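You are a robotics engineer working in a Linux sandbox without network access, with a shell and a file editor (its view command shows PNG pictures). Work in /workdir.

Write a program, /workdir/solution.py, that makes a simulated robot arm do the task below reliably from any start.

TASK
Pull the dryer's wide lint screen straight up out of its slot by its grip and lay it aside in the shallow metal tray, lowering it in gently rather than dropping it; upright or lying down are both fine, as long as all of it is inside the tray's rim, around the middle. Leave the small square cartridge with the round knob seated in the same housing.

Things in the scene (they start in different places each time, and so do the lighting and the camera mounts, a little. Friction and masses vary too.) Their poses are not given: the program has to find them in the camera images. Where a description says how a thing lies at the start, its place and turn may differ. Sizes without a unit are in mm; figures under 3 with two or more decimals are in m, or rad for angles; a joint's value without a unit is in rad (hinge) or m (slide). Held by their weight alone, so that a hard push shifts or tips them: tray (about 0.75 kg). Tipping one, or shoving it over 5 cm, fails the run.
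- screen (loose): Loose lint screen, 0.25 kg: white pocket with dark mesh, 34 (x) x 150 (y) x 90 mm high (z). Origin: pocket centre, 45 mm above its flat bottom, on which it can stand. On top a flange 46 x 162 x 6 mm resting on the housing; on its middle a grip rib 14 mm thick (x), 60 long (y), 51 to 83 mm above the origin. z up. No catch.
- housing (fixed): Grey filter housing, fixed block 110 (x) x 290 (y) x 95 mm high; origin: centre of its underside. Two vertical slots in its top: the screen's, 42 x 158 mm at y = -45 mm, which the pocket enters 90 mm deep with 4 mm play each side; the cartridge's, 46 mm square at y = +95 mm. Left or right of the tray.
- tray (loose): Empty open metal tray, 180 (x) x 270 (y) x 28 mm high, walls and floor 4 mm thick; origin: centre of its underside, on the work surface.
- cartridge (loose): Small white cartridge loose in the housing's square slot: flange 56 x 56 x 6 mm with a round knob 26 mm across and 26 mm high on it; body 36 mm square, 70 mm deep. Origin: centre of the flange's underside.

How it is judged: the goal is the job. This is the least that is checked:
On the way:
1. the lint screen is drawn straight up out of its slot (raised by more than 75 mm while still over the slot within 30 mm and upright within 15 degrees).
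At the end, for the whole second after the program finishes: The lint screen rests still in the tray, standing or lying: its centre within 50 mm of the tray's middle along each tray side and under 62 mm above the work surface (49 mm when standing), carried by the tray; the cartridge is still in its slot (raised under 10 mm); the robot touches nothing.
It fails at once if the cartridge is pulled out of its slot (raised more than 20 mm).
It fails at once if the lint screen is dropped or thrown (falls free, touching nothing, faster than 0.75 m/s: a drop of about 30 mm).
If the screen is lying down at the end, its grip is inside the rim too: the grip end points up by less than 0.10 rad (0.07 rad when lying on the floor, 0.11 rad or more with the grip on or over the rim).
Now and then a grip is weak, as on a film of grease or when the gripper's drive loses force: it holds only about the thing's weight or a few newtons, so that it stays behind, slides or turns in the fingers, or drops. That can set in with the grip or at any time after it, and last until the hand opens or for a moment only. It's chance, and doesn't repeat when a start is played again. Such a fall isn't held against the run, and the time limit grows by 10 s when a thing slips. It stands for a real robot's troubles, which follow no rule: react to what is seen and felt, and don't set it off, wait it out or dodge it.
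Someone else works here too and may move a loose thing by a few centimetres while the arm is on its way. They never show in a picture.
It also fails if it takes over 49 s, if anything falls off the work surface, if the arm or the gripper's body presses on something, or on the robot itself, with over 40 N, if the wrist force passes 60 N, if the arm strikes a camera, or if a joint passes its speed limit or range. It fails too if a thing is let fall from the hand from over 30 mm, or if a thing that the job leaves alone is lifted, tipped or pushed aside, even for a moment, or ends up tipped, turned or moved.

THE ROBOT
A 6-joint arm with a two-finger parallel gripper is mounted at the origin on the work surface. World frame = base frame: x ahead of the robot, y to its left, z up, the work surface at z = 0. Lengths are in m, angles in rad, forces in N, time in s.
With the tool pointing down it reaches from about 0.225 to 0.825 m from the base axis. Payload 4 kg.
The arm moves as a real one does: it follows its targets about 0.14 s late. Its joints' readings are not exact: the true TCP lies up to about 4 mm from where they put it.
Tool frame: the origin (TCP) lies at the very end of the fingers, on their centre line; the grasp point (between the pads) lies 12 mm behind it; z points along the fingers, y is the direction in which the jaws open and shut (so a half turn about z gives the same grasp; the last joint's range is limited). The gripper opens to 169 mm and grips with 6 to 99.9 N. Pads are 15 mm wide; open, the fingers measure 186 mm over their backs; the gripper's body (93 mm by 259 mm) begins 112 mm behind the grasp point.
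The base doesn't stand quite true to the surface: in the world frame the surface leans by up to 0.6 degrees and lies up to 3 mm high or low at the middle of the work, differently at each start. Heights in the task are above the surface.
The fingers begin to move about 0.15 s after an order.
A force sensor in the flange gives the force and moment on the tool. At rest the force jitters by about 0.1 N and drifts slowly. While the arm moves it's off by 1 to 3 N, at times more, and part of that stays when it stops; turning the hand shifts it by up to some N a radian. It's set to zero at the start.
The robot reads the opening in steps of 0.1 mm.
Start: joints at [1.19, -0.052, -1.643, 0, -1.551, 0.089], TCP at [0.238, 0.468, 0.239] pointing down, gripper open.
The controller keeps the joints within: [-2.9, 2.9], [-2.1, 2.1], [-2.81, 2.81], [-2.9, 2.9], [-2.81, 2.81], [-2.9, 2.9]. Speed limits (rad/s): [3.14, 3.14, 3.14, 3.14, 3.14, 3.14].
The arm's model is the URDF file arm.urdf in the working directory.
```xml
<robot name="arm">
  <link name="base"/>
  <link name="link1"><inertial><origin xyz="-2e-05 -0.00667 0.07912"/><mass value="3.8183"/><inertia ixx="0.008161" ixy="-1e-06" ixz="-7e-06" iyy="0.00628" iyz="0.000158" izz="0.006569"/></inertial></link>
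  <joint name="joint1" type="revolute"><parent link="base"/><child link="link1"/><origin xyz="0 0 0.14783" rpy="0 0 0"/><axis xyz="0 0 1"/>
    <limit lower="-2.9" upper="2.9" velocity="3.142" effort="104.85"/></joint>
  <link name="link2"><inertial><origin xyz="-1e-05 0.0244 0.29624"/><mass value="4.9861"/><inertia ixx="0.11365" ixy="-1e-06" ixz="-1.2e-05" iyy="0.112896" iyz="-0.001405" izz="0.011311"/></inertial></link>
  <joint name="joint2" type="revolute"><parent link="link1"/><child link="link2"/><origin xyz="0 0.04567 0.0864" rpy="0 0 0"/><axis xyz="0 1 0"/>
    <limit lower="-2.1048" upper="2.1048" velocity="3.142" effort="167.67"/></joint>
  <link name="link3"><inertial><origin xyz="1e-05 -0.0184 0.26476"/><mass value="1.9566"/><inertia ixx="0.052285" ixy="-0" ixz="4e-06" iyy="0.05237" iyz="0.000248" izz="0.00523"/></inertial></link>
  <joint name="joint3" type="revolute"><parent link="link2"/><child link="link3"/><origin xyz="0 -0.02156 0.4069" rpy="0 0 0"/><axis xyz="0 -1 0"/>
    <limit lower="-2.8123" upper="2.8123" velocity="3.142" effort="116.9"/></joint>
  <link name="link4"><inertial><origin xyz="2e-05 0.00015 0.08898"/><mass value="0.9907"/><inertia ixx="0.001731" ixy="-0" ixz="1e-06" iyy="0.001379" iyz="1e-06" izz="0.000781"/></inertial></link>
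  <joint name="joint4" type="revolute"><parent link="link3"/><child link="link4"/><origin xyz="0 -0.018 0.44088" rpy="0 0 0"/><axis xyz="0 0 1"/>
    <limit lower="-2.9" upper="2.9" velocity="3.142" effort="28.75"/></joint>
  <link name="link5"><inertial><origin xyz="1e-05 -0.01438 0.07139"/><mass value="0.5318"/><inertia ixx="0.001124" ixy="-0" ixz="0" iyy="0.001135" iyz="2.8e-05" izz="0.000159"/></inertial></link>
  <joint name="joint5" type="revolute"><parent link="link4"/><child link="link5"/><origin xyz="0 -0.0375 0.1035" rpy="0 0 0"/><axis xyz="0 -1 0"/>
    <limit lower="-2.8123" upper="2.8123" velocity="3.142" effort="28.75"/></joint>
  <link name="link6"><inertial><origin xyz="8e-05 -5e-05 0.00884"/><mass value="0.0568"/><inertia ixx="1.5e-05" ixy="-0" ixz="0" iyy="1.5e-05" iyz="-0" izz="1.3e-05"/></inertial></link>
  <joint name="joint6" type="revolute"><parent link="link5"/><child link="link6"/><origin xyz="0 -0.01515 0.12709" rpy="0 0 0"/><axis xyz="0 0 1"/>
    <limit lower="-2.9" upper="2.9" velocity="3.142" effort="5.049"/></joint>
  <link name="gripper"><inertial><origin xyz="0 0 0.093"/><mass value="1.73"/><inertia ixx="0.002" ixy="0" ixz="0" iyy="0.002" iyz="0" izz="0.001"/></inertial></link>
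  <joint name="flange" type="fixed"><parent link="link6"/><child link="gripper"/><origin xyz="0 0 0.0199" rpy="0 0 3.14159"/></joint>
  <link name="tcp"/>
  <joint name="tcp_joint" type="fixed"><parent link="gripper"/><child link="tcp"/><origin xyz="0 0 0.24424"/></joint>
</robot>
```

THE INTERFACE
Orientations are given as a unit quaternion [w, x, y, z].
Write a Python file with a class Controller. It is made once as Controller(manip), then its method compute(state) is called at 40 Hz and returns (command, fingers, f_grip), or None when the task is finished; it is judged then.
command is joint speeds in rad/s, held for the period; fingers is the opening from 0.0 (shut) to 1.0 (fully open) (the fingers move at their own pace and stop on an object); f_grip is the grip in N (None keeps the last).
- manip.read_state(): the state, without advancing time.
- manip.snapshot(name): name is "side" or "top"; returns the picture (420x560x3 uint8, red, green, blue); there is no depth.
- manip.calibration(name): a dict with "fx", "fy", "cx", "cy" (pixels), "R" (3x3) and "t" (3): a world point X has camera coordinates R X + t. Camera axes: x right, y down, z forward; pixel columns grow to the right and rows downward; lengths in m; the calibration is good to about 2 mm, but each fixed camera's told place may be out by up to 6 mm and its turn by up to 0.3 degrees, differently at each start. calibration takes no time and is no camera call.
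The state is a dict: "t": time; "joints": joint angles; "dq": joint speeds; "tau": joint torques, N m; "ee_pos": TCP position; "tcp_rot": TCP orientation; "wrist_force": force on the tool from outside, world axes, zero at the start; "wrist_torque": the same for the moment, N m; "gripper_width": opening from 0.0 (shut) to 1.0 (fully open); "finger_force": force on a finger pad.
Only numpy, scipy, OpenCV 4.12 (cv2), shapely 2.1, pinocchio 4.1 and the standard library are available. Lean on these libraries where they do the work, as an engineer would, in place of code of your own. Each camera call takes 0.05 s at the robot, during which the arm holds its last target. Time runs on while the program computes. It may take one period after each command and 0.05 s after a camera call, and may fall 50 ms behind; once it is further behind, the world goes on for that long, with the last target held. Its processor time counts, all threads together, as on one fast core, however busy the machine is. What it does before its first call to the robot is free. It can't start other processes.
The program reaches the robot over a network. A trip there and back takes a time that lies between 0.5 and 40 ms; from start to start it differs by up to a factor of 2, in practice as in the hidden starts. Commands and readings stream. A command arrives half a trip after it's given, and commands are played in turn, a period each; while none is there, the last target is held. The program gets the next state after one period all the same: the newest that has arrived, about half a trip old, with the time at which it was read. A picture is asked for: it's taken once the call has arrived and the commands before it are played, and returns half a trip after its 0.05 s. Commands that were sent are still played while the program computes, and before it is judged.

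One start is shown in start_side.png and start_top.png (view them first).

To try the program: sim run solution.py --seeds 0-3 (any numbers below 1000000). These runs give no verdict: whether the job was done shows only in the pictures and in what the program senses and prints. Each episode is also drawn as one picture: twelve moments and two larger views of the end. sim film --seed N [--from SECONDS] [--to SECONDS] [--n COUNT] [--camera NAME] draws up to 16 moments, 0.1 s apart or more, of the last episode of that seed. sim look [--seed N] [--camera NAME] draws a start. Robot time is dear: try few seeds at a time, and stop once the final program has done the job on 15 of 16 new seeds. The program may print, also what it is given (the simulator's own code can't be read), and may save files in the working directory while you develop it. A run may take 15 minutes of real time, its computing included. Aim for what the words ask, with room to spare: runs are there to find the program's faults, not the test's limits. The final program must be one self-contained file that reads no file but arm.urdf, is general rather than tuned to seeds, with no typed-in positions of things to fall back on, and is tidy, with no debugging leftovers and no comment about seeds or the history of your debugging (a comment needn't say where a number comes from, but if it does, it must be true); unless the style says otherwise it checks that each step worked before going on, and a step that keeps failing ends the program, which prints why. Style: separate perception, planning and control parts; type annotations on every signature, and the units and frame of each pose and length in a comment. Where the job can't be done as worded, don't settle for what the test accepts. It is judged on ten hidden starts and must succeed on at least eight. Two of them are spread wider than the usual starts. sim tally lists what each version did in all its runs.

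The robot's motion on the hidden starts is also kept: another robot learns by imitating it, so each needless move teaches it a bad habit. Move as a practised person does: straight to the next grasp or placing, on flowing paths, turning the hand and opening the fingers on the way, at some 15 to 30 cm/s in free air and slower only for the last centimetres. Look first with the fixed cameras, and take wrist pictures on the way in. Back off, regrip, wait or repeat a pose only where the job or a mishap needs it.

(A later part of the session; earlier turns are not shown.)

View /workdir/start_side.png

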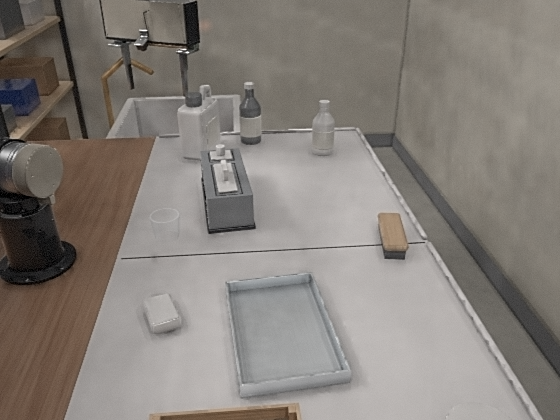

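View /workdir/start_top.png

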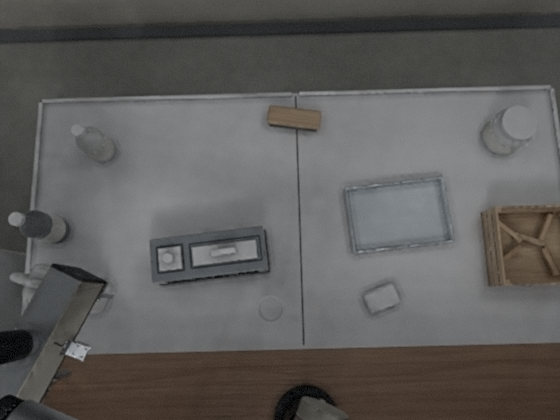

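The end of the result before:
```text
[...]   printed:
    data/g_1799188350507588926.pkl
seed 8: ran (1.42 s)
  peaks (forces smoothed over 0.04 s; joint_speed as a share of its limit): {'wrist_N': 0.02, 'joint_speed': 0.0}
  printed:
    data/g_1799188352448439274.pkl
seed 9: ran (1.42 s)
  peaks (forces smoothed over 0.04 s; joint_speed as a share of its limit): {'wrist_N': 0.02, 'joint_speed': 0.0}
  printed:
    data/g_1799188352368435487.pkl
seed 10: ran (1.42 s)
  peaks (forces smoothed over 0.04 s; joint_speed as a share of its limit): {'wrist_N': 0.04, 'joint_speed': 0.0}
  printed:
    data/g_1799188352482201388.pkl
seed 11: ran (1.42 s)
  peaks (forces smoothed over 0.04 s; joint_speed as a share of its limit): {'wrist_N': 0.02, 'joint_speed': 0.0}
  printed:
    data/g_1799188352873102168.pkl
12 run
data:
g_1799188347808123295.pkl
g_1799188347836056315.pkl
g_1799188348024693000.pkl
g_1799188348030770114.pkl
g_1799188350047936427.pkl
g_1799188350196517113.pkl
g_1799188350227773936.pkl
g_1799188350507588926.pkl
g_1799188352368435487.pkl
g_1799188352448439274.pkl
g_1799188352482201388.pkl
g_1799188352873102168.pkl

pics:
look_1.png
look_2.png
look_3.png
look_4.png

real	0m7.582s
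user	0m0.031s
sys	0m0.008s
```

```bash
cd /workdir; i=0; for n in 347836056315 348030770114 348024693000 347808123295 350227773936 350196517113 350047936427 350507588926 352448439274 352368435487 352482201388 352873102168; do mv data/g_1799188$n.pkl data/s$i.pkl; i=$((i+1)); done
python -c "
import cv2,numpy as np,pickle
D=[pickle.load(open(f'data/s{i}.pkl','rb')) for i in range(12)]
for d in D:
    print([ (-d[c][1]['R'].T@d[c][1]['t']).round(3) for c in ('top','side')])
def cr(i,c,x,y,w=140,h=140): return cv2.resize(D[i][c][0][y:y+h,x:x+w,::-1],(700,700),interpolation=cv2.INTER_CUBIC)
cv2.imwrite('z.png',np.vstack([np.hstack([cr(1,'top',330,110),cr(1,'side',255,245,175,175)]),np.hstack([cr(4,'top',110,150),cr(4,'side',210,120,110,110)])]))
"
```

View /workdir/z.png

```text
[array([0.3  , 0.019, 1.229]), array([ 0.454, -0.97 ,  0.639])]
[array([0.292, 0.037, 1.249]), array([ 0.459, -0.952,  0.658])]
[array([0.291, 0.044, 1.254]), array([ 0.449, -0.954,  0.672])]
[array([0.295, 0.033, 1.249]), array([ 0.427, -0.945,  0.636])]
[array([0.292, 0.026, 1.253]), array([ 0.473, -0.979,  0.677])]
[array([0.294, 0.037, 1.237]), array([ 0.436, -0.96 ,  0.652])]
[array([0.329, 0.019, 1.243]), array([ 0.459, -0.966,  0.656])]
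[array([0.275, 0.017, 1.231]), array([ 0.433, -0.976,  0.654])]
[array([0.317, 0.046, 1.244]), array([ 0.47 , -0.964,  0.682])]
[array([0.301, 0.04 , 1.252]), array([ 0.472, -0.948,  0.667])]
[array([0.328, 0.024, 1.259]), array([ 0.474, -0.949,  0.677])]
[array([0.285, 0.032, 1.254]), array([ 0.458, -0.966,  0.685])]
```

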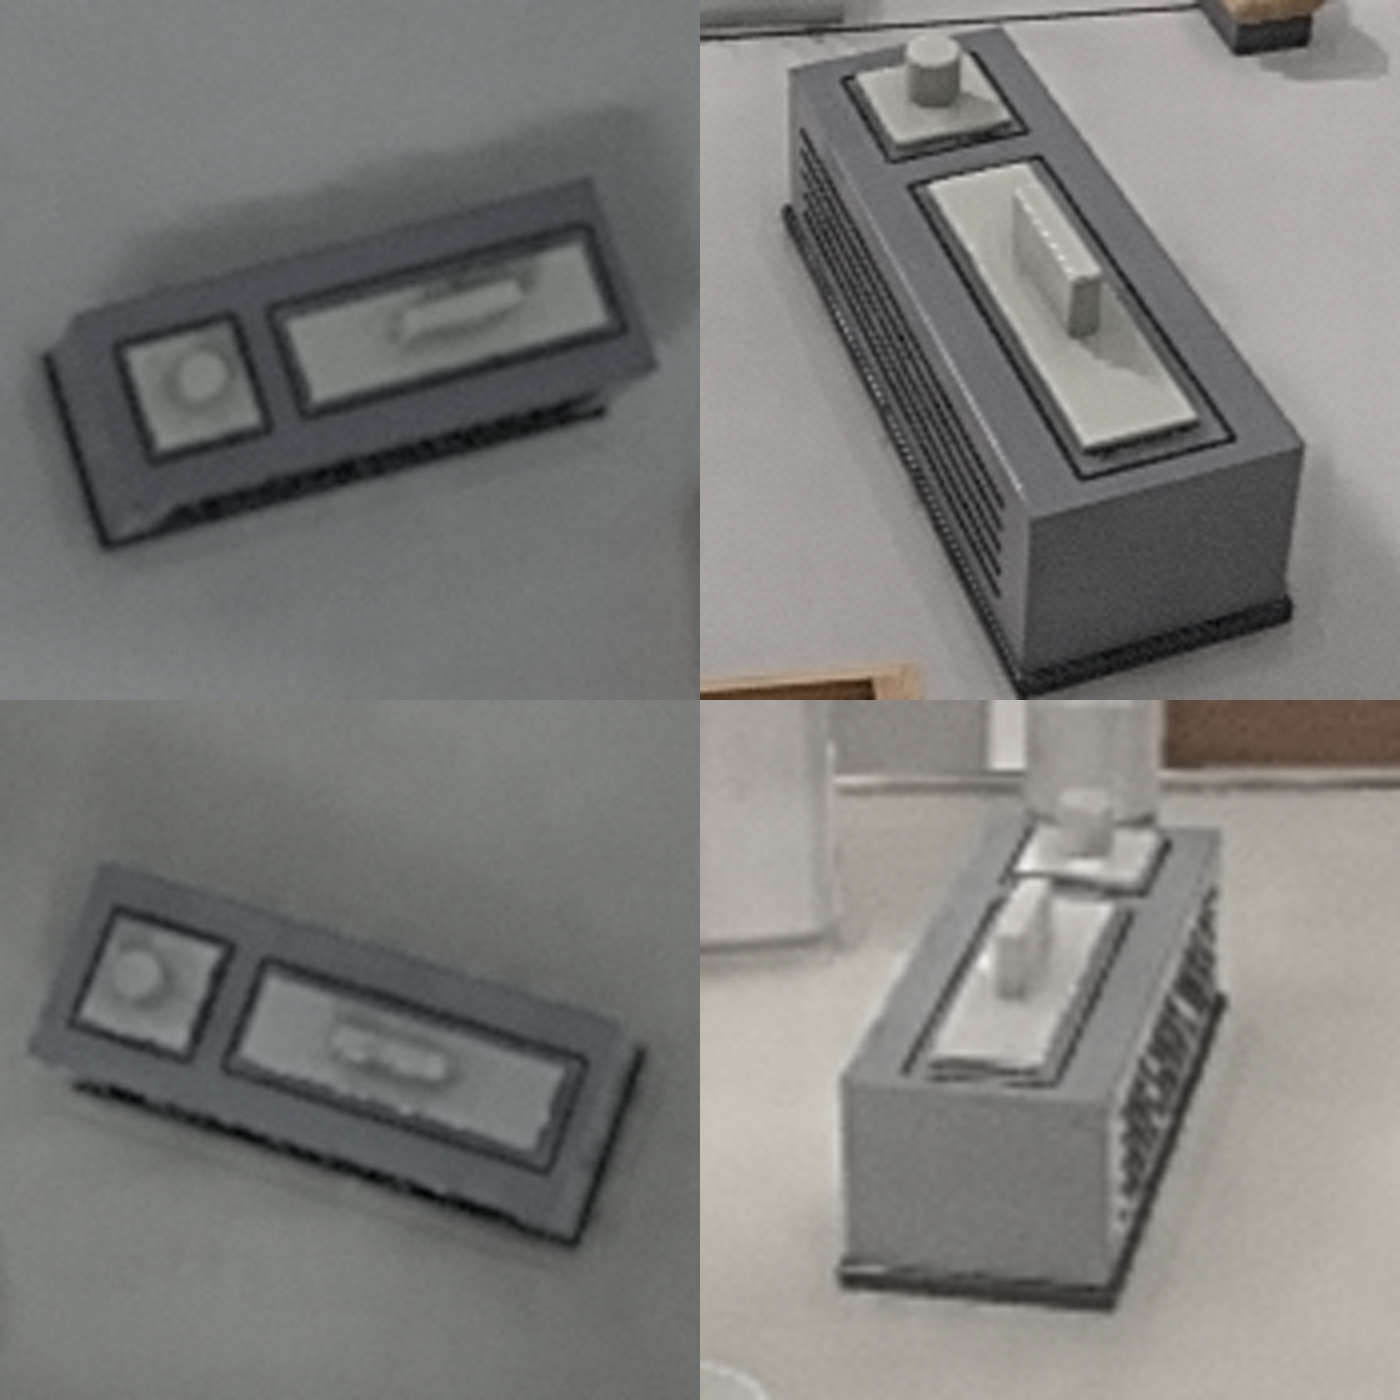

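```bash
cd /workdir; cat > p_head.py <<'E'
"""Pull the lint screen out of its housing and set it down in the tray.

Units are m, rad, s and N throughout. Poses are in the world (= robot base) frame unless a
comment names another one. The file has four parts: geometry, perception, planning, control.
"""
from __future__ import annotations

import itertools
from dataclasses import dataclass
from typing import Any, Callable, Generator, Sequence

import cv2
import numpy as np
import pinocchio as pin
import shapely
from scipy.ndimage import gaussian_filter1d
from scipy.spatial.transform import Rotation

cv2.setNumThreads(1)

Array = np.ndarray
UP = np.array([0.0, 0.0, 1.0])

# ======================================================================================
# Geometry
# ======================================================================================


@dataclass(frozen=True)
class Pose:
    """A rigid pose in the world frame."""

    pos: Array  # origin, m
    rot: Array  # 3x3, the body's axes as columns

    @staticmethod
    def level(x: float, y: float, z: float, yaw: float) -> Pose:
        """The upright pose at (x, y, z) m, turned by yaw rad about the vertical."""
        return Pose(np.array([x, y, z]), Rotation.from_rotvec(yaw * UP).as_matrix())

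    @property
    def yaw(self) -> float:
        """Heading of the body's x axis, rad."""
        return float(np.arctan2(self.rot[1, 0], self.rot[0, 0]))

    def to_world(self, points: Array) -> Array:
        """Points (..., 3) in m, from the body frame to the world frame."""
        return points @ self.rot.T + self.pos

    def to_body(self, points: Array) -> Array:
        """Points (..., 3) in m, from the world frame to the body frame."""
        return (points - self.pos) @ self.rot


def box(width: float, length: float, z0: float, z1: float, x: float = 0.0, y: float = 0.0) -> Array:
    """Lowest and highest corner (2, 3) of a box centred on (x, y); m, body frame."""
    return np.array([[x - width / 2, y - length / 2, z0], [x + width / 2, y + length / 2, z1]])


class Shape:
    """A body made of boxes, with sample points along its edges; m, body frame."""

    def __init__(self, solids: Sequence[Array], outlines: Sequence[Array] = (), spacing: float = 0.012) -> None:
        self.solids = np.array(solids)
        self.corners = np.array([c for solid in solids for c in itertools.product(*solid.T)])
        points, tangents = [], []
        for (low, high), axis in itertools.product(outlines or solids, range(3)):
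            count = round((high[axis] - low[axis]) / spacing)
            values = list(zip(low, high))
            values[axis] = np.linspace(low[axis], high[axis], 2 * count + 1)[1::2]
            points += itertools.product(*values)
            tangents += [np.eye(3)[axis]] * (4 * count)
        self.points, self.tangents = np.array(points), np.array(tangents)


@dataclass(frozen=True)
class Body:
    """A shape at a pose."""

    shape: Shape
    pose: Pose

    @property
    def corners(self) -> Array:
        """Corners (n, 3) of all the boxes; m, world."""
        return self.pose.to_world(self.shape.corners)

    def hides(self, points: Array, eye: Array) -> Array:
        """Which of the points (n, 3) this body hides from the eye; m, world."""
        start = self.pose.to_body(points)
        ray = self.pose.to_body(eye) - start
        ray = ray / np.linalg.norm(ray, axis=1, keepdims=True) + 1e-12
        crossings = (self.shape.solids[:, :, None] - start) / ray
        enter, leave = crossings.min(axis=1).max(axis=2), crossings.max(axis=1).min(axis=2)
        return (leave > np.maximum(enter, 0.0) + 5e-4).any(axis=0)


# Sizes in m, each in its own body's frame.
HOUSING_TOP = 0.095
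SLOT_Y = -0.045
SCREEN_SEAT = np.array([0.0, SLOT_Y, 0.050])  # the seated screen's origin, housing frame
SCREEN_BOTTOM, RIB_TOP, RIB_THICKNESS = -0.045, 0.083, 0.014
TRAY_WIDTH, TRAY_LENGTH, TRAY_RIM, TRAY_WALL = 0.180, 0.270, 0.028, 0.004

SCREEN_BOXES = [box(0.034, 0.150, SCREEN_BOTTOM, 0.045),  # pocket
                box(0.046, 0.162, 0.045, 0.051),  # flange
                box(RIB_THICKNESS, 0.060, 0.051, RIB_TOP)]  # grip rib
HOUSING_BOXES = [box(0.110, 0.290, 0.0, HOUSING_TOP),  # block
                 box(0.056, 0.056, HOUSING_TOP, 0.101, y=0.095),  # cartridge flange
                 box(0.024, 0.024, 0.101, 0.127, y=0.095)]  # cartridge knob, taken as square
TRAY_HOLLOW = box(TRAY_WIDTH - 2 * TRAY_WALL, TRAY_LENGTH - 2 * TRAY_WALL, TRAY_WALL, TRAY_RIM)

SCREEN = Shape(SCREEN_BOXES)
HOUSING = Shape(HOUSING_BOXES)
LOADED_HOUSING = Shape(HOUSING_BOXES + [part + SCREEN_SEAT for part in SCREEN_BOXES[1:]])
TRAY = Shape(
    [box(TRAY_WIDTH, TRAY_LENGTH, 0.0, TRAY_WALL)]
    + [box(TRAY_WALL, TRAY_LENGTH, 0.0, TRAY_RIM, x=s * (TRAY_WIDTH - TRAY_WALL) / 2) for s in (-1, 1)]
    + [box(TRAY_WIDTH, TRAY_WALL, 0.0, TRAY_RIM, y=s * (TRAY_LENGTH - TRAY_WALL) / 2) for s in (-1, 1)],
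    outlines=[box(TRAY_WIDTH, TRAY_LENGTH, 0.0, TRAY_RIM), TRAY_HOLLOW], spacing=0.018)

E
cat > p_perc.py <<'E'
# ======================================================================================
# Perception
# ======================================================================================

CAMERAS = ("top", "side")
REACH = (0.225, 0.825)  # m from the base axis, tool pointing down
SEARCH_CENTRE = np.array([0.45, 0.0])  # middle of the reachable surface ahead; m, world
SEARCH_SIZE = 1.3  # side of the square searched around it, m
CELL = 0.005  # m per pixel of a plan view
EDGE_CONTRAST = 0.03  # log brightness per pixel at which an edge counts half


class View:
    """One picture with its calibration."""

    def __init__(self, image: Array, calibration: dict[str, Any]) -> None:
        c = calibration
        rot, shift = np.asarray(c["R"]), np.asarray(c["t"])
        lens = np.array([[c["fx"], 0.0, c["cx"]], [0.0, c["fy"], c["cy"]], [0.0, 0.0, 1.0]])
        self.matrix = lens @ np.column_stack([rot, shift])  # m, world -> pixels
        self.eye = -rot.T @ shift  # m, world
        grey = cv2.cvtColor(image, cv2.COLOR_RGB2GRAY).astype(np.float32)
        self.shade = np.log(cv2.GaussianBlur(grey, (0, 0), 0.7) + 20.0)
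        self.gradient = cv2.merge([cv2.Sobel(self.shade, -1, 1, 0, scale=0.125),
                                   cv2.Sobel(self.shade, -1, 0, 1, scale=0.125)])

    def project(self, points: Array) -> Array:
        """Pixels (..., 2) of points (..., 3) in m, world."""
        pixels = cv2.perspectiveTransform(points.reshape(1, -1, 3).astype(np.float32), self.matrix)
        return pixels.reshape(*points.shape[:-1], 2)

    def plan_view(self, frame: Pose) -> Array:
        """The picture redrawn on the frame's xy plane: pixel (u, v) lies at (u, v) * CELL m."""
        plane = np.vstack([np.column_stack([frame.rot[:, :2] * CELL, frame.pos]), UP])
        size = round(SEARCH_SIZE / CELL)
        return cv2.warpPerspective(self.shade, self.matrix @ plane, (size, size), borderMode=cv2.BORDER_REPLICATE,
                                   flags=cv2.INTER_LINEAR | cv2.WARP_INVERSE_MAP)

    def sees(self, points: Array, bodies: Sequence[Body]) -> Array:
        """Which points (n, 3; m, world) are in the picture and hidden by none of the bodies."""
        pixels = self.project(points)
        seen = ((pixels > 1) & (pixels < np.array(self.shade.shape[::-1]) - 2)).all(axis=1)
        for body in bodies:
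            seen &= ~body.hides(points, self.eye)
        return seen

    def edge_support(self, points: Array, tangents: Array) -> Array:
        """How clearly (up to 1) an edge runs along each tangent through each point (h, n, 3; m, world)."""
        pixels = self.project(points)
        along = self.project(points + 0.005 * tangents) - pixels
        gradient = cv2.remap(self.gradient, pixels, None, cv2.INTER_LINEAR)
        (tu, tv), (gu, gv) = np.moveaxis(along, -1, 0), np.moveaxis(gradient, -1, 0)
        across, lengthwise = np.abs(gu * tv - gv * tu), np.abs(gu * tu + gv * tv)
        return (across - lengthwise) / (across + lengthwise + EDGE_CONTRAST * np.sqrt(tu * tu + tv * tv) + 1e-9)


@dataclass(frozen=True)
class Sighting:
    """Where a thing was found, and how well the pictures support that (up to 1)."""

    pose: Pose
    score: float


def fit_level(view: View, guess: Body, others: Sequence[Body], span: float, turn: float) -> Sighting:
    """Slide (within span m) and turn (within turn rad) a body until its edges fit one picture."""
    seen = view.sees(guess.pose.to_world(guess.shape.points), [guess, *others])
    if seen.sum() < 20:
        return Sighting(guess.pose, 0.0)
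    points, tangents = guess.shape.points[seen], guess.shape.tangents[seen]
    best = Sighting(guess.pose, 0.0)
    for step, turn_step, thinning in ((0.004, 0.04, 2), (0.0015, 0.015, 1), (0.0007, 0.005, 1)):
        ticks = step * np.arange(-round(span / step), round(span / step) + 1)
        places = (best.pose.pos + list(itertools.product(ticks, ticks, [0.0]))).astype(np.float32)
        trials = []
        for yaw in turn_step * np.arange(-round(turn / turn_step), round(turn / turn_step) + 1):
            rot = Rotation.from_rotvec(yaw * UP).as_matrix() @ best.pose.rot
            scores = view.edge_support(places[:, None] + np.float32(points[::thinning] @ rot.T),
                                       np.float32(tangents[::thinning] @ rot.T)).mean(axis=1)
            trials.append(Sighting(Pose(places[scores.argmax()].astype(float), rot), float(scores.max())))
        best = max(trials, key=lambda trial: trial.score)
        span, turn = step, turn_step * 0.7
    return best


def fuse(views: Sequence[View], sightings: Sequence[Sighting]) -> Sighting:
    """Combine one sighting per camera, trusting each across its line of sight more than along it."""
    weights = np.array([max(s.score, 1e-3) ** 2 for s in sightings])
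    information, pull = np.zeros((2, 2)), np.zeros(2)
    for view, sighting, weight in zip(views, sightings, weights):
        ray = sighting.pose.pos - view.eye
        trust = weight * (np.eye(3) - np.outer(ray, ray) / (ray @ ray))[:2, :2] / np.linalg.norm(ray)
        information += trust
        pull += trust @ sighting.pose.pos[:2]
    pos = np.append(np.linalg.solve(information, pull), sightings[0].pose.pos[2])
    rot = Rotation.from_matrix([s.pose.rot for s in sightings]).mean(weights).as_matrix()
    return Sighting(Pose(pos, rot), float(np.mean([s.score for s in sightings])))


def housing_response(plan: Array) -> Array:
    """Likeness of each spot of a plan view to the grey top with its two white flanges."""
    x, y = np.meshgrid(np.arange(-11, 12) * CELL, np.arange(-29, 30) * CELL)  # m, housing frame
    white = np.zeros(x.shape, np.float32)
    for low, high in (HOUSING_BOXES[1], SCREEN_BOXES[1] + SCREEN_SEAT):
        white[(x > low[0]) & (x < high[0]) & (y > low[1]) & (y < high[1])] = 1.0
    return cv2.matchTemplate(plan - plan.mean(), cv2.GaussianBlur(white, (0, 0), 0.8), cv2.TM_CCOEFF_NORMED)


def tray_response(plan: Array) -> Array:
    """Likeness of each spot of a plan view to a rectangle of edges the size of the tray's rim."""
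    width, length = round((TRAY_WIDTH - TRAY_WALL) / CELL), round((TRAY_LENGTH - TRAY_WALL) / CELL)
    gx, gy = (np.abs(cv2.Sobel(plan, -1, *order, scale=0.125)) for order in ((1, 0), (0, 1)))
    edges = (gx - gy) / (gx + gy + EDGE_CONTRAST)
    long = cv2.blur(cv2.dilate(edges, np.ones((1, 3))), (1, length))[length // 2:length // 2 - length]
    short = cv2.blur(cv2.dilate(-edges, np.ones((3, 1))), (width, 1))[:, width // 2:width // 2 - width]
    sides = np.array([long[:, width:], long[:, :-width], short[length:], short[:-length]])
    return (sides.mean(axis=0) + sides.min(axis=0)) / 2


def propose(view: View, response: Callable[[Array], Array], height: float, yaws: Array) -> list[Pose]:
    """The best few distinct poses on the surface for a pattern that lies height m above it."""
    peaks = []
    for yaw in yaws:
        middle = Pose.level(*SEARCH_CENTRE, height, yaw)
        frame = Pose(middle.to_world(np.array([-1.0, -1.0, 0.0]) * SEARCH_SIZE / 2), middle.rot)
        plan = view.plan_view(frame)
        likeness = response(plan)
        _, score, _, peak = cv2.minMaxLoc(likeness)
        cell = peak + np.subtract(plan.shape, likeness.shape)[::-1] / 2
        peaks.append(Sighting(Pose.level(*frame.to_world(np.append(cell * CELL, 0.0))[:2], 0.0, yaw), score))
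    peaks.sort(key=lambda peak: -peak.score)
    poses: list[Pose] = []
    for peak in peaks:
        if peak.score >= 0.8 * peaks[0].score and all(np.linalg.norm(peak.pose.pos - p.pos) > 0.02 for p in poses):
            poses.append(peak.pose)
    return poses[:3]


def locate(views: Sequence[View], shape: Shape, guesses: Sequence[Pose], others: Sequence[Body]) -> Sighting:
    """Refine each guess in every picture and keep the one that fits best."""
    return max((fuse(views, [fit_level(view, Body(shape, guess), others, 0.024, 0.08) for view in views])
                for guess in guesses), key=lambda sighting: sighting.score)


def find_housing(views: Sequence[View], others: Sequence[Body]) -> Sighting:
    """Search the surface for the housing with the screen seated in it."""
    guesses = propose(views[0], housing_response, HOUSING_TOP + 0.005, np.radians(np.arange(-180, 180, 7.5)))
    return locate(views, LOADED_HOUSING, guesses, others)


def find_tray(views: Sequence[View], others: Sequence[Body]) -> Sighting:
    """Search the surface for the tray."""
    return locate(views, TRAY, propose(views[0], tray_response, TRAY_RIM, np.radians(np.arange(-90, 90, 4))), others)

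E
cat p_head.py p_perc.py > solution.py
cat > viz.py <<'E'
import cv2,numpy as np
def draw(img,view,bodies,sc=2,col=[(0,0,255),(0,200,0),(255,0,0),(0,255,255),(255,0,255)],occ=()):
    im=cv2.resize(img[:,:,::-1],None,fx=sc,fy=sc,interpolation=cv2.INTER_CUBIC)
    for b,c in zip(bodies,col*4):
        P=b.pose.to_world(b.shape.points); P=P[view.sees(P,[b,*occ])]
        if len(P)==0: continue
        for p in view.project(P): cv2.circle(im,tuple(int(v) for v in np.round((p+.5)*sc-.5)),1,c,-1)
    return im
def crop(im,view,pos,sc,h):
    c=(view.project(np.array([pos]))[0]*sc).astype(int)
    return cv2.getRectSubPix(im,(2*h,2*h),(float(c[0]),float(c[1])))
E
cat > t1.py <<'E'
import pickle,time,sys,glob
from solution import *
from viz import *
T=[]
for i in range(12):
    d=pickle.load(open(f'data/s{i}.pkl','rb'))
    t0=time.process_time(); V=[View(*d[c]) for c in CAMERAS]; t1=time.process_time()
    h=find_housing(V,[]); t2=time.process_time(); H=Body(LOADED_HOUSING,h.pose); t=find_tray(V,[H]); t3=time.process_time()
    B=Body(TRAY,t.pose)
    print(i,h.pose.pos.round(3),round(h.pose.yaw,2),t.pose.pos.round(3),round(t.pose.yaw,2),np.round([t1-t0,t2-t1,t3-t2],3))
    for b in (H,B):
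        f=[fit_level(v,b,[H],.024,.08) for v in V]
        print('    ',[round(x.score,2) for x in f],((f[0].pose.pos-f[1].pose.pos)*1000).round(1),round(f[0].pose.yaw-f[1].pose.yaw,3))
        for c,v,x in zip(CAMERAS,V,f): T.append(crop(draw(d[c][0],v,[Body(b.shape,x.pose)]),v,b.pose.pos+[0,0,.04],2,125))
cv2.imwrite('z.png',np.vstack([np.hstack(T[i*8:i*8+8]) for i in range(6)]))
E
python t1.py
```

View /workdir/z.png

```text
0 [0.648 0.095 0.   ] -0.24 [ 0.506 -0.296  0.   ] 0.11 [0.03  0.123 0.06 ]
     [0.54, 0.55] [2.5 0.1 0. ] -0.01
     [0.39, 0.52] [3.3 1.5 0. ] 0.01
1 [ 0.587 -0.293  0.   ] 0.22 [0.466 0.148 0.   ] -0.05 [0.003 0.102 0.06 ]
     [0.53, 0.61] [-7.3 15.3  0. ] 0.005
     [0.5, 0.54] [ 9.8 -2.5  0. ] 0.015
2 [0.5   0.128 0.   ] -0.2 [ 0.543 -0.204  0.   ] -0.22 [0.002 0.102 0.058]
     [0.59, 0.57] [-0.7  0.   0. ] 0.005
     [0.49, 0.7] [-5.7 -1.6  0. ] 0.0
3 [ 0.449 -0.134  0.   ] 0.03 [0.559 0.205 0.   ] -0.17 [0.002 0.1   0.06 ]
     [0.56, 0.57] [-1.5  9.7  0. ] 0.0
     [0.57, 0.56] [-0.5  7.2  0. ] 0.005
4 [0.474 0.32  0.   ] -0.2 [ 0.626 -0.271  0.   ] -0.15 [0.002 0.116 0.07 ]
     [0.49, 0.49] [1.5 0.2 0. ] -0.015
     [0.39, 0.4] [6.5 7.3 0. ] -0.005
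5 [ 0.576 -0.254  0.   ] -0.11 [0.544 0.326 0.   ] -0.21 [0.002 0.105 0.078]
     [0.54, 0.57] [-1.5  5.8  0. ] -0.01
     [0.5, 0.54] [10.5 -6.4  0. ] -0.03
6 [0.591 0.275 0.   ] -0.07 [ 0.505 -0.268  0.   ] -0.09 [0.002 0.101 0.072]
     [0.49, 0.53] [ -6.4 -16.6   0. ] 0.005
     [0.33, 0.43] [-8.7 18.2  0. ] 0.02
7 [ 0.491 -0.232  0.   ] -0.14 [0.621 0.211 0.   ] 0.16 [0.003 0.112 0.061]
     [0.53, 0.58] [4.  1.4 0. ] -0.015
     [0.64, 0.45] [ -2.5 -11.2   0. ] -0.01
8 [0.537 0.289 0.   ] 0.14 [ 0.613 -0.317  0.   ] -0.07 [0.002 0.096 0.071]
     [0.52, 0.52] [0.  5.5 0. ] 0.0
     [0.51, 0.49] [11.7 -0.3  0. ] 0.005
9 [ 0.625 -0.141  0.   ] 0.14 [0.515 0.254 0.   ] 0.2 [0.002 0.108 0.063]
     [0.56, 0.59] [10.5  6.2  0. ] -0.005
     [0.45, 0.39] [18.3  0.3  0. ] 0.01
10 [0.603 0.187 0.   ] -0.17 [ 0.627 -0.339  0.   ] 0.16 [0.002 0.112 0.068]
     [0.49, 0.56] [ 2.5 -9.3  0. ] -0.01
     [0.41, 0.53] [ 14.8 -20.4   0. ] -0.015
11 [0.387 0.298 0.   ] -0.24 [ 0.46  -0.226  0.   ] -0.18 [0.002 0.106 0.059]
     [0.5, 0.51] [-7.3 -0.7  0. ] -0.01
     [0.43, 0.48] [ 6.7 11.4  0. ] 0.02
```

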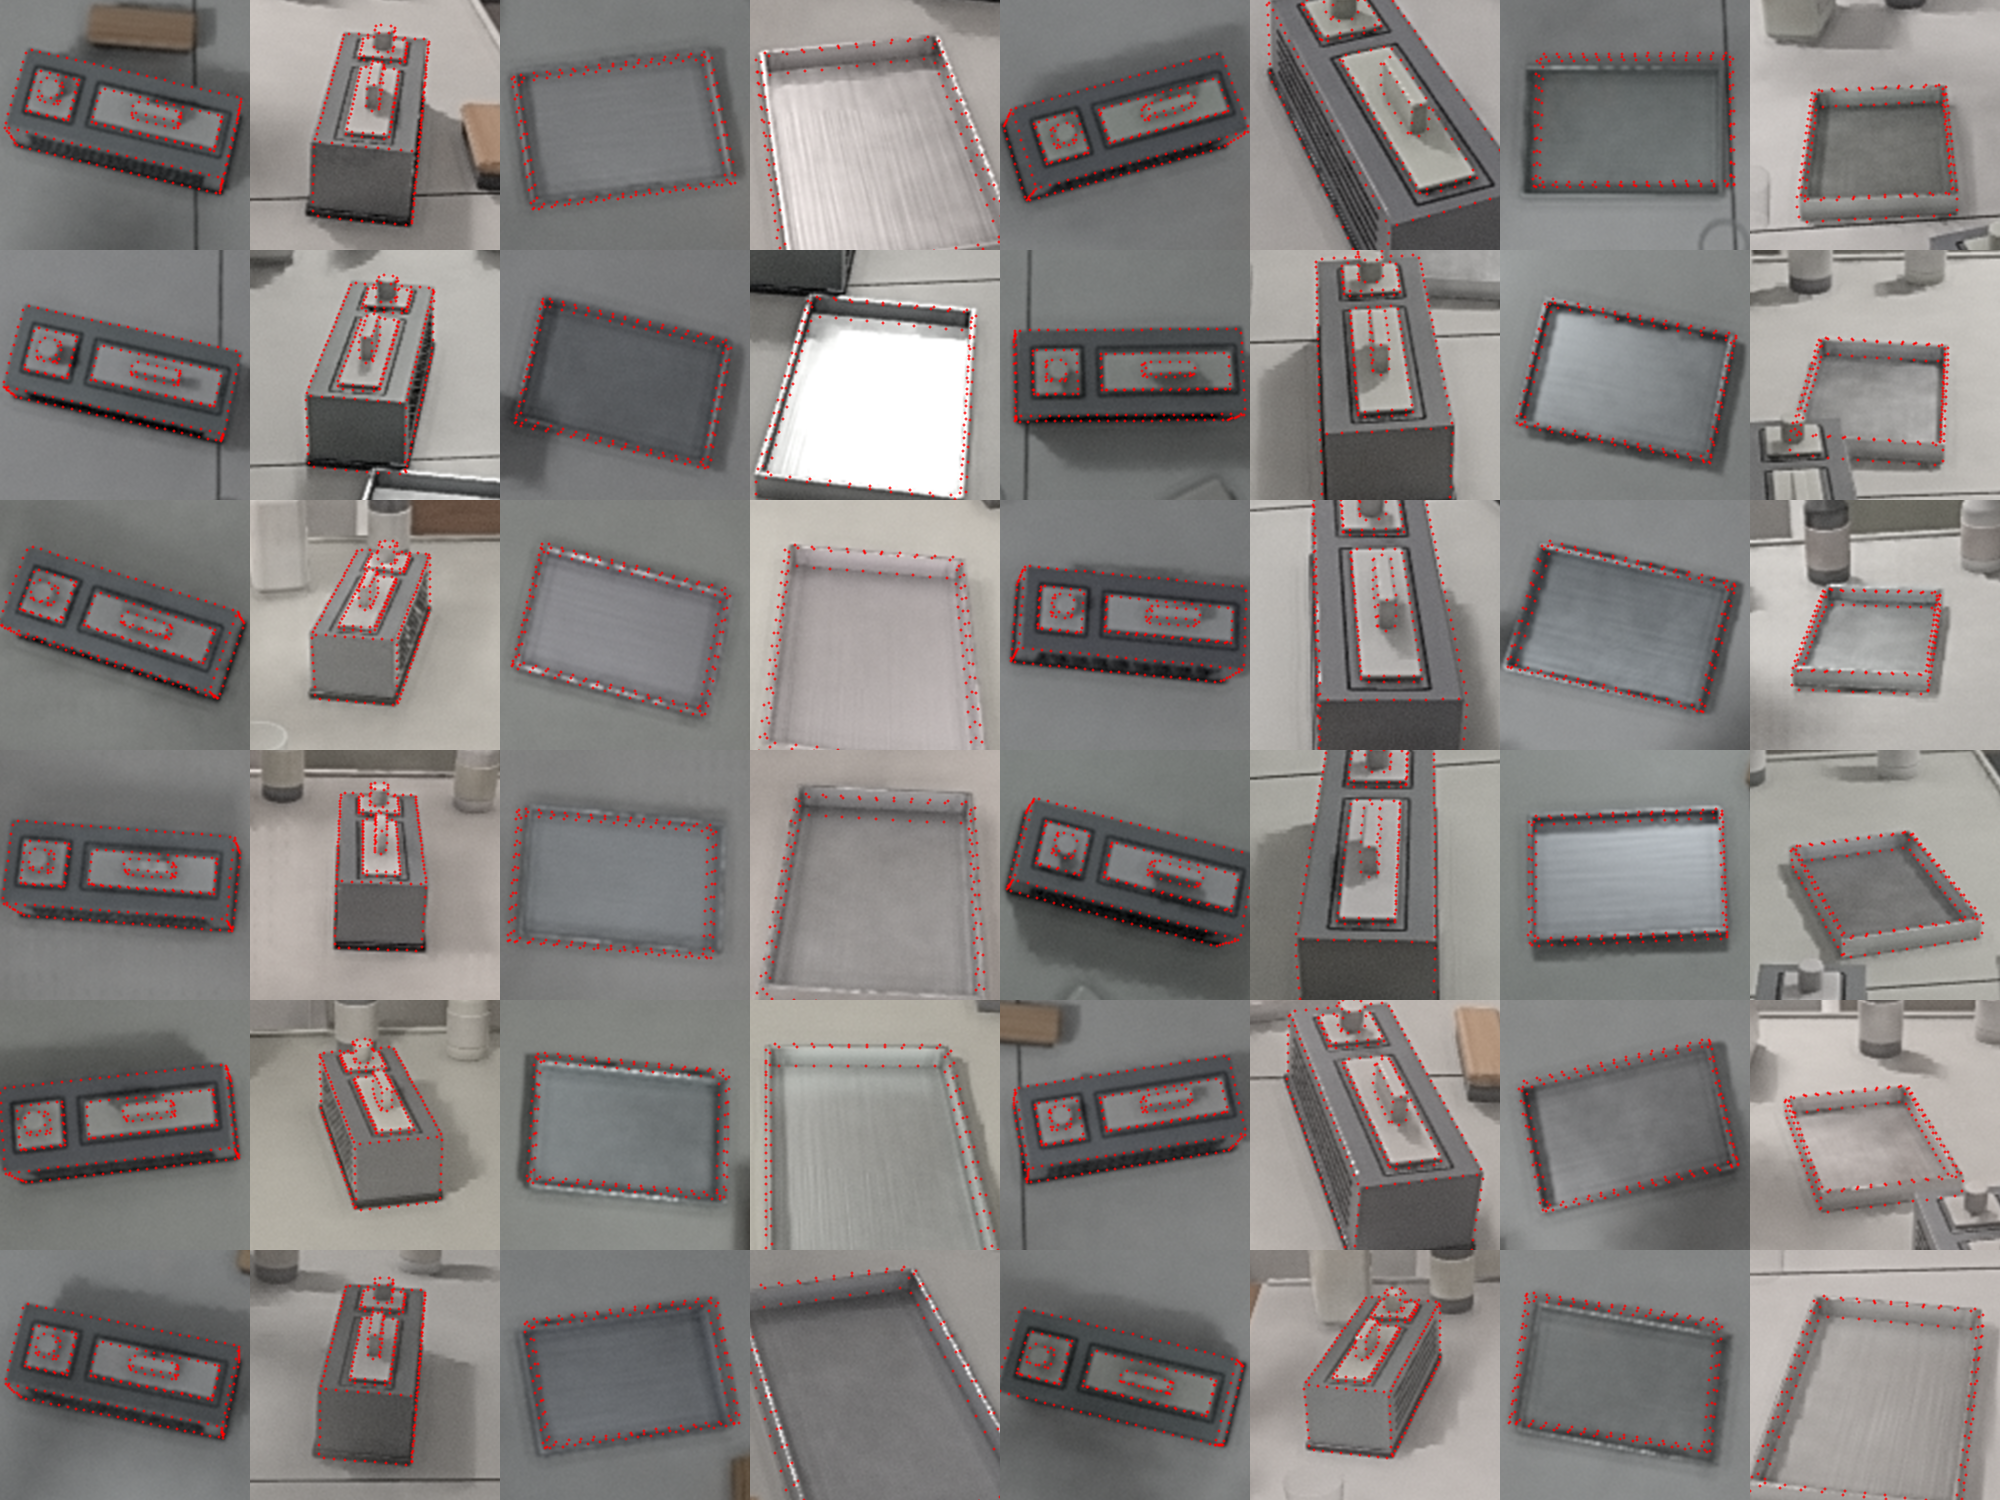

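```bash
cd /workdir; python - <<'E'
s=open('p_perc.py').read()
a=s.index("        self.gradient = cv2.merge"); b=s.index("    def project")
s=s[:a]+'''        gu, gv = (cv2.Sobel(self.shade, -1, *order, scale=0.125) for order in ((1, 0), (0, 1)))
        slope = cv2.magnitude(gu, gv) + 1e-6
        scale = 1.0 / (slope * (slope + EDGE_CONTRAST))
        # Edge direction as a doubled angle, so that the two sides of a thin line add up.
        self.edges = cv2.GaussianBlur(cv2.merge([(gv * gv - gu * gu) * scale, -2 * gu * gv * scale]), (0, 0), 0.8)

'''+s[b:]
a=s.index("        gradient = cv2.remap"); b=s.index("@dataclass(frozen=True)\nclass Sighting")
s=s[:a]+'''        cos, sin = np.moveaxis(cv2.remap(self.edges, pixels, None, cv2.INTER_LINEAR), -1, 0)
        du, dv = np.moveaxis(along, -1, 0)
        return (cos * (du * du - dv * dv) + sin * 2 * du * dv) / (du * du + dv * dv + 1e-9)


'''+s[b:]
s=s.replace("EDGE_CONTRAST = 0.03","EDGE_CONTRAST = 0.05")
open('p_perc.py','w').write(s)
E
cat p_head.py p_perc.py > solution.py; python t1.py
```

View /workdir/z.png

```text
0 [0.647 0.095 0.   ] -0.24 [ 0.508 -0.296  0.   ] 0.1 [0.012 0.1   0.064]
     [0.46, 0.51] [ 3.5 -0.5  0. ] -0.005
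     [0.34, 0.45] [12.1  1.5  0. ] 0.015
1 [ 0.587 -0.293  0.   ] 0.22 [0.469 0.142 0.   ] -0.02 [0.007 0.099 0.06 ]
     [0.48, 0.54] [-7.  15.3  0. ] 0.0
     [0.43, 0.47] [1.5 2.9 0. ] 0.07
2 [0.5   0.128 0.   ] -0.2 [ 0.544 -0.204  0.   ] -0.22 [0.004 0.102 0.064]
     [0.52, 0.51] [-1.5 -2.2  0. ] 0.0
     [0.42, 0.62] [-6.5 -2.3  0. ] -0.015
3 [ 0.449 -0.135  0.   ] 0.03 [0.559 0.206 0.   ] -0.18 [0.006 0.098 0.058]
     [0.51, 0.51] [-0.8  9.7  0. ] -0.005
     [0.54, 0.5] [ 1.3 10.7  0. ] 0.015
4 [0.473 0.319 0.   ] -0.21 [ 0.622 -0.272  0.   ] -0.17 [0.005 0.108 0.068]
     [0.46, 0.43] [1.5 0.1 0. ] -0.005
     [0.36, 0.34] [-2.7 10.2  0. ] 0.0
5 [ 0.575 -0.255  0.   ] -0.11 [0.545 0.327 0.   ] -0.22 [0.004 0.087 0.066]
     [0.47, 0.51] [-0.8  5.7  0. ] -0.015
     [0.46, 0.48] [ 9.1 -8.6  0. ] -0.015
6 [0.591 0.277 0.   ] -0.07 [ 0.506 -0.258  0.   ] -0.08 [0.006 0.09  0.074]
     [0.44, 0.45] [ -6.6 -12.3   0. ] 0.01
     [0.29, 0.38] [-8.  -6.4  0. ] 0.015
7 [ 0.492 -0.232  0.   ] -0.14 [0.627 0.213 0.   ] 0.16 [0.004 0.099 0.058]
     [0.49, 0.5] [3.2 0.7 0. ] -0.015
     [0.55, 0.39] [ -0.8 -11.    0. ] 0.0
8 [0.537 0.29  0.   ] 0.14 [ 0.613 -0.316  0.   ] -0.06 [0.005 0.091 0.059]
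     [0.46, 0.44] [0.  6.3 0. ] 0.005
     [0.49, 0.41] [3.6 2.7 0. ] -0.005
9 [ 0.626 -0.142  0.   ] 0.14 [0.514 0.254 0.   ] 0.21 [0.004 0.097 0.061]
     [0.49, 0.51] [10.4  4.1  0. ] -0.01
     [0.4, 0.35] [17.6  2.3  0. ] 0.01
10 [0.603 0.187 0.   ] -0.17 [ 0.626 -0.341  0.   ] 0.16 [0.004 0.11  0.058]
     [0.45, 0.49] [  3.2 -12.3   0. ] -0.005
     [0.35, 0.47] [ 16.9 -18.5   0. ] -0.005
11 [0.386 0.297 0.   ] -0.23 [ 0.46  -0.225  0.   ] -0.19 [0.004 0.105 0.063]
     [0.46, 0.43] [-7.2 -1.4  0. ] 0.0
     [0.43, 0.4] [-5.2  5.4  0. ] -0.035
```

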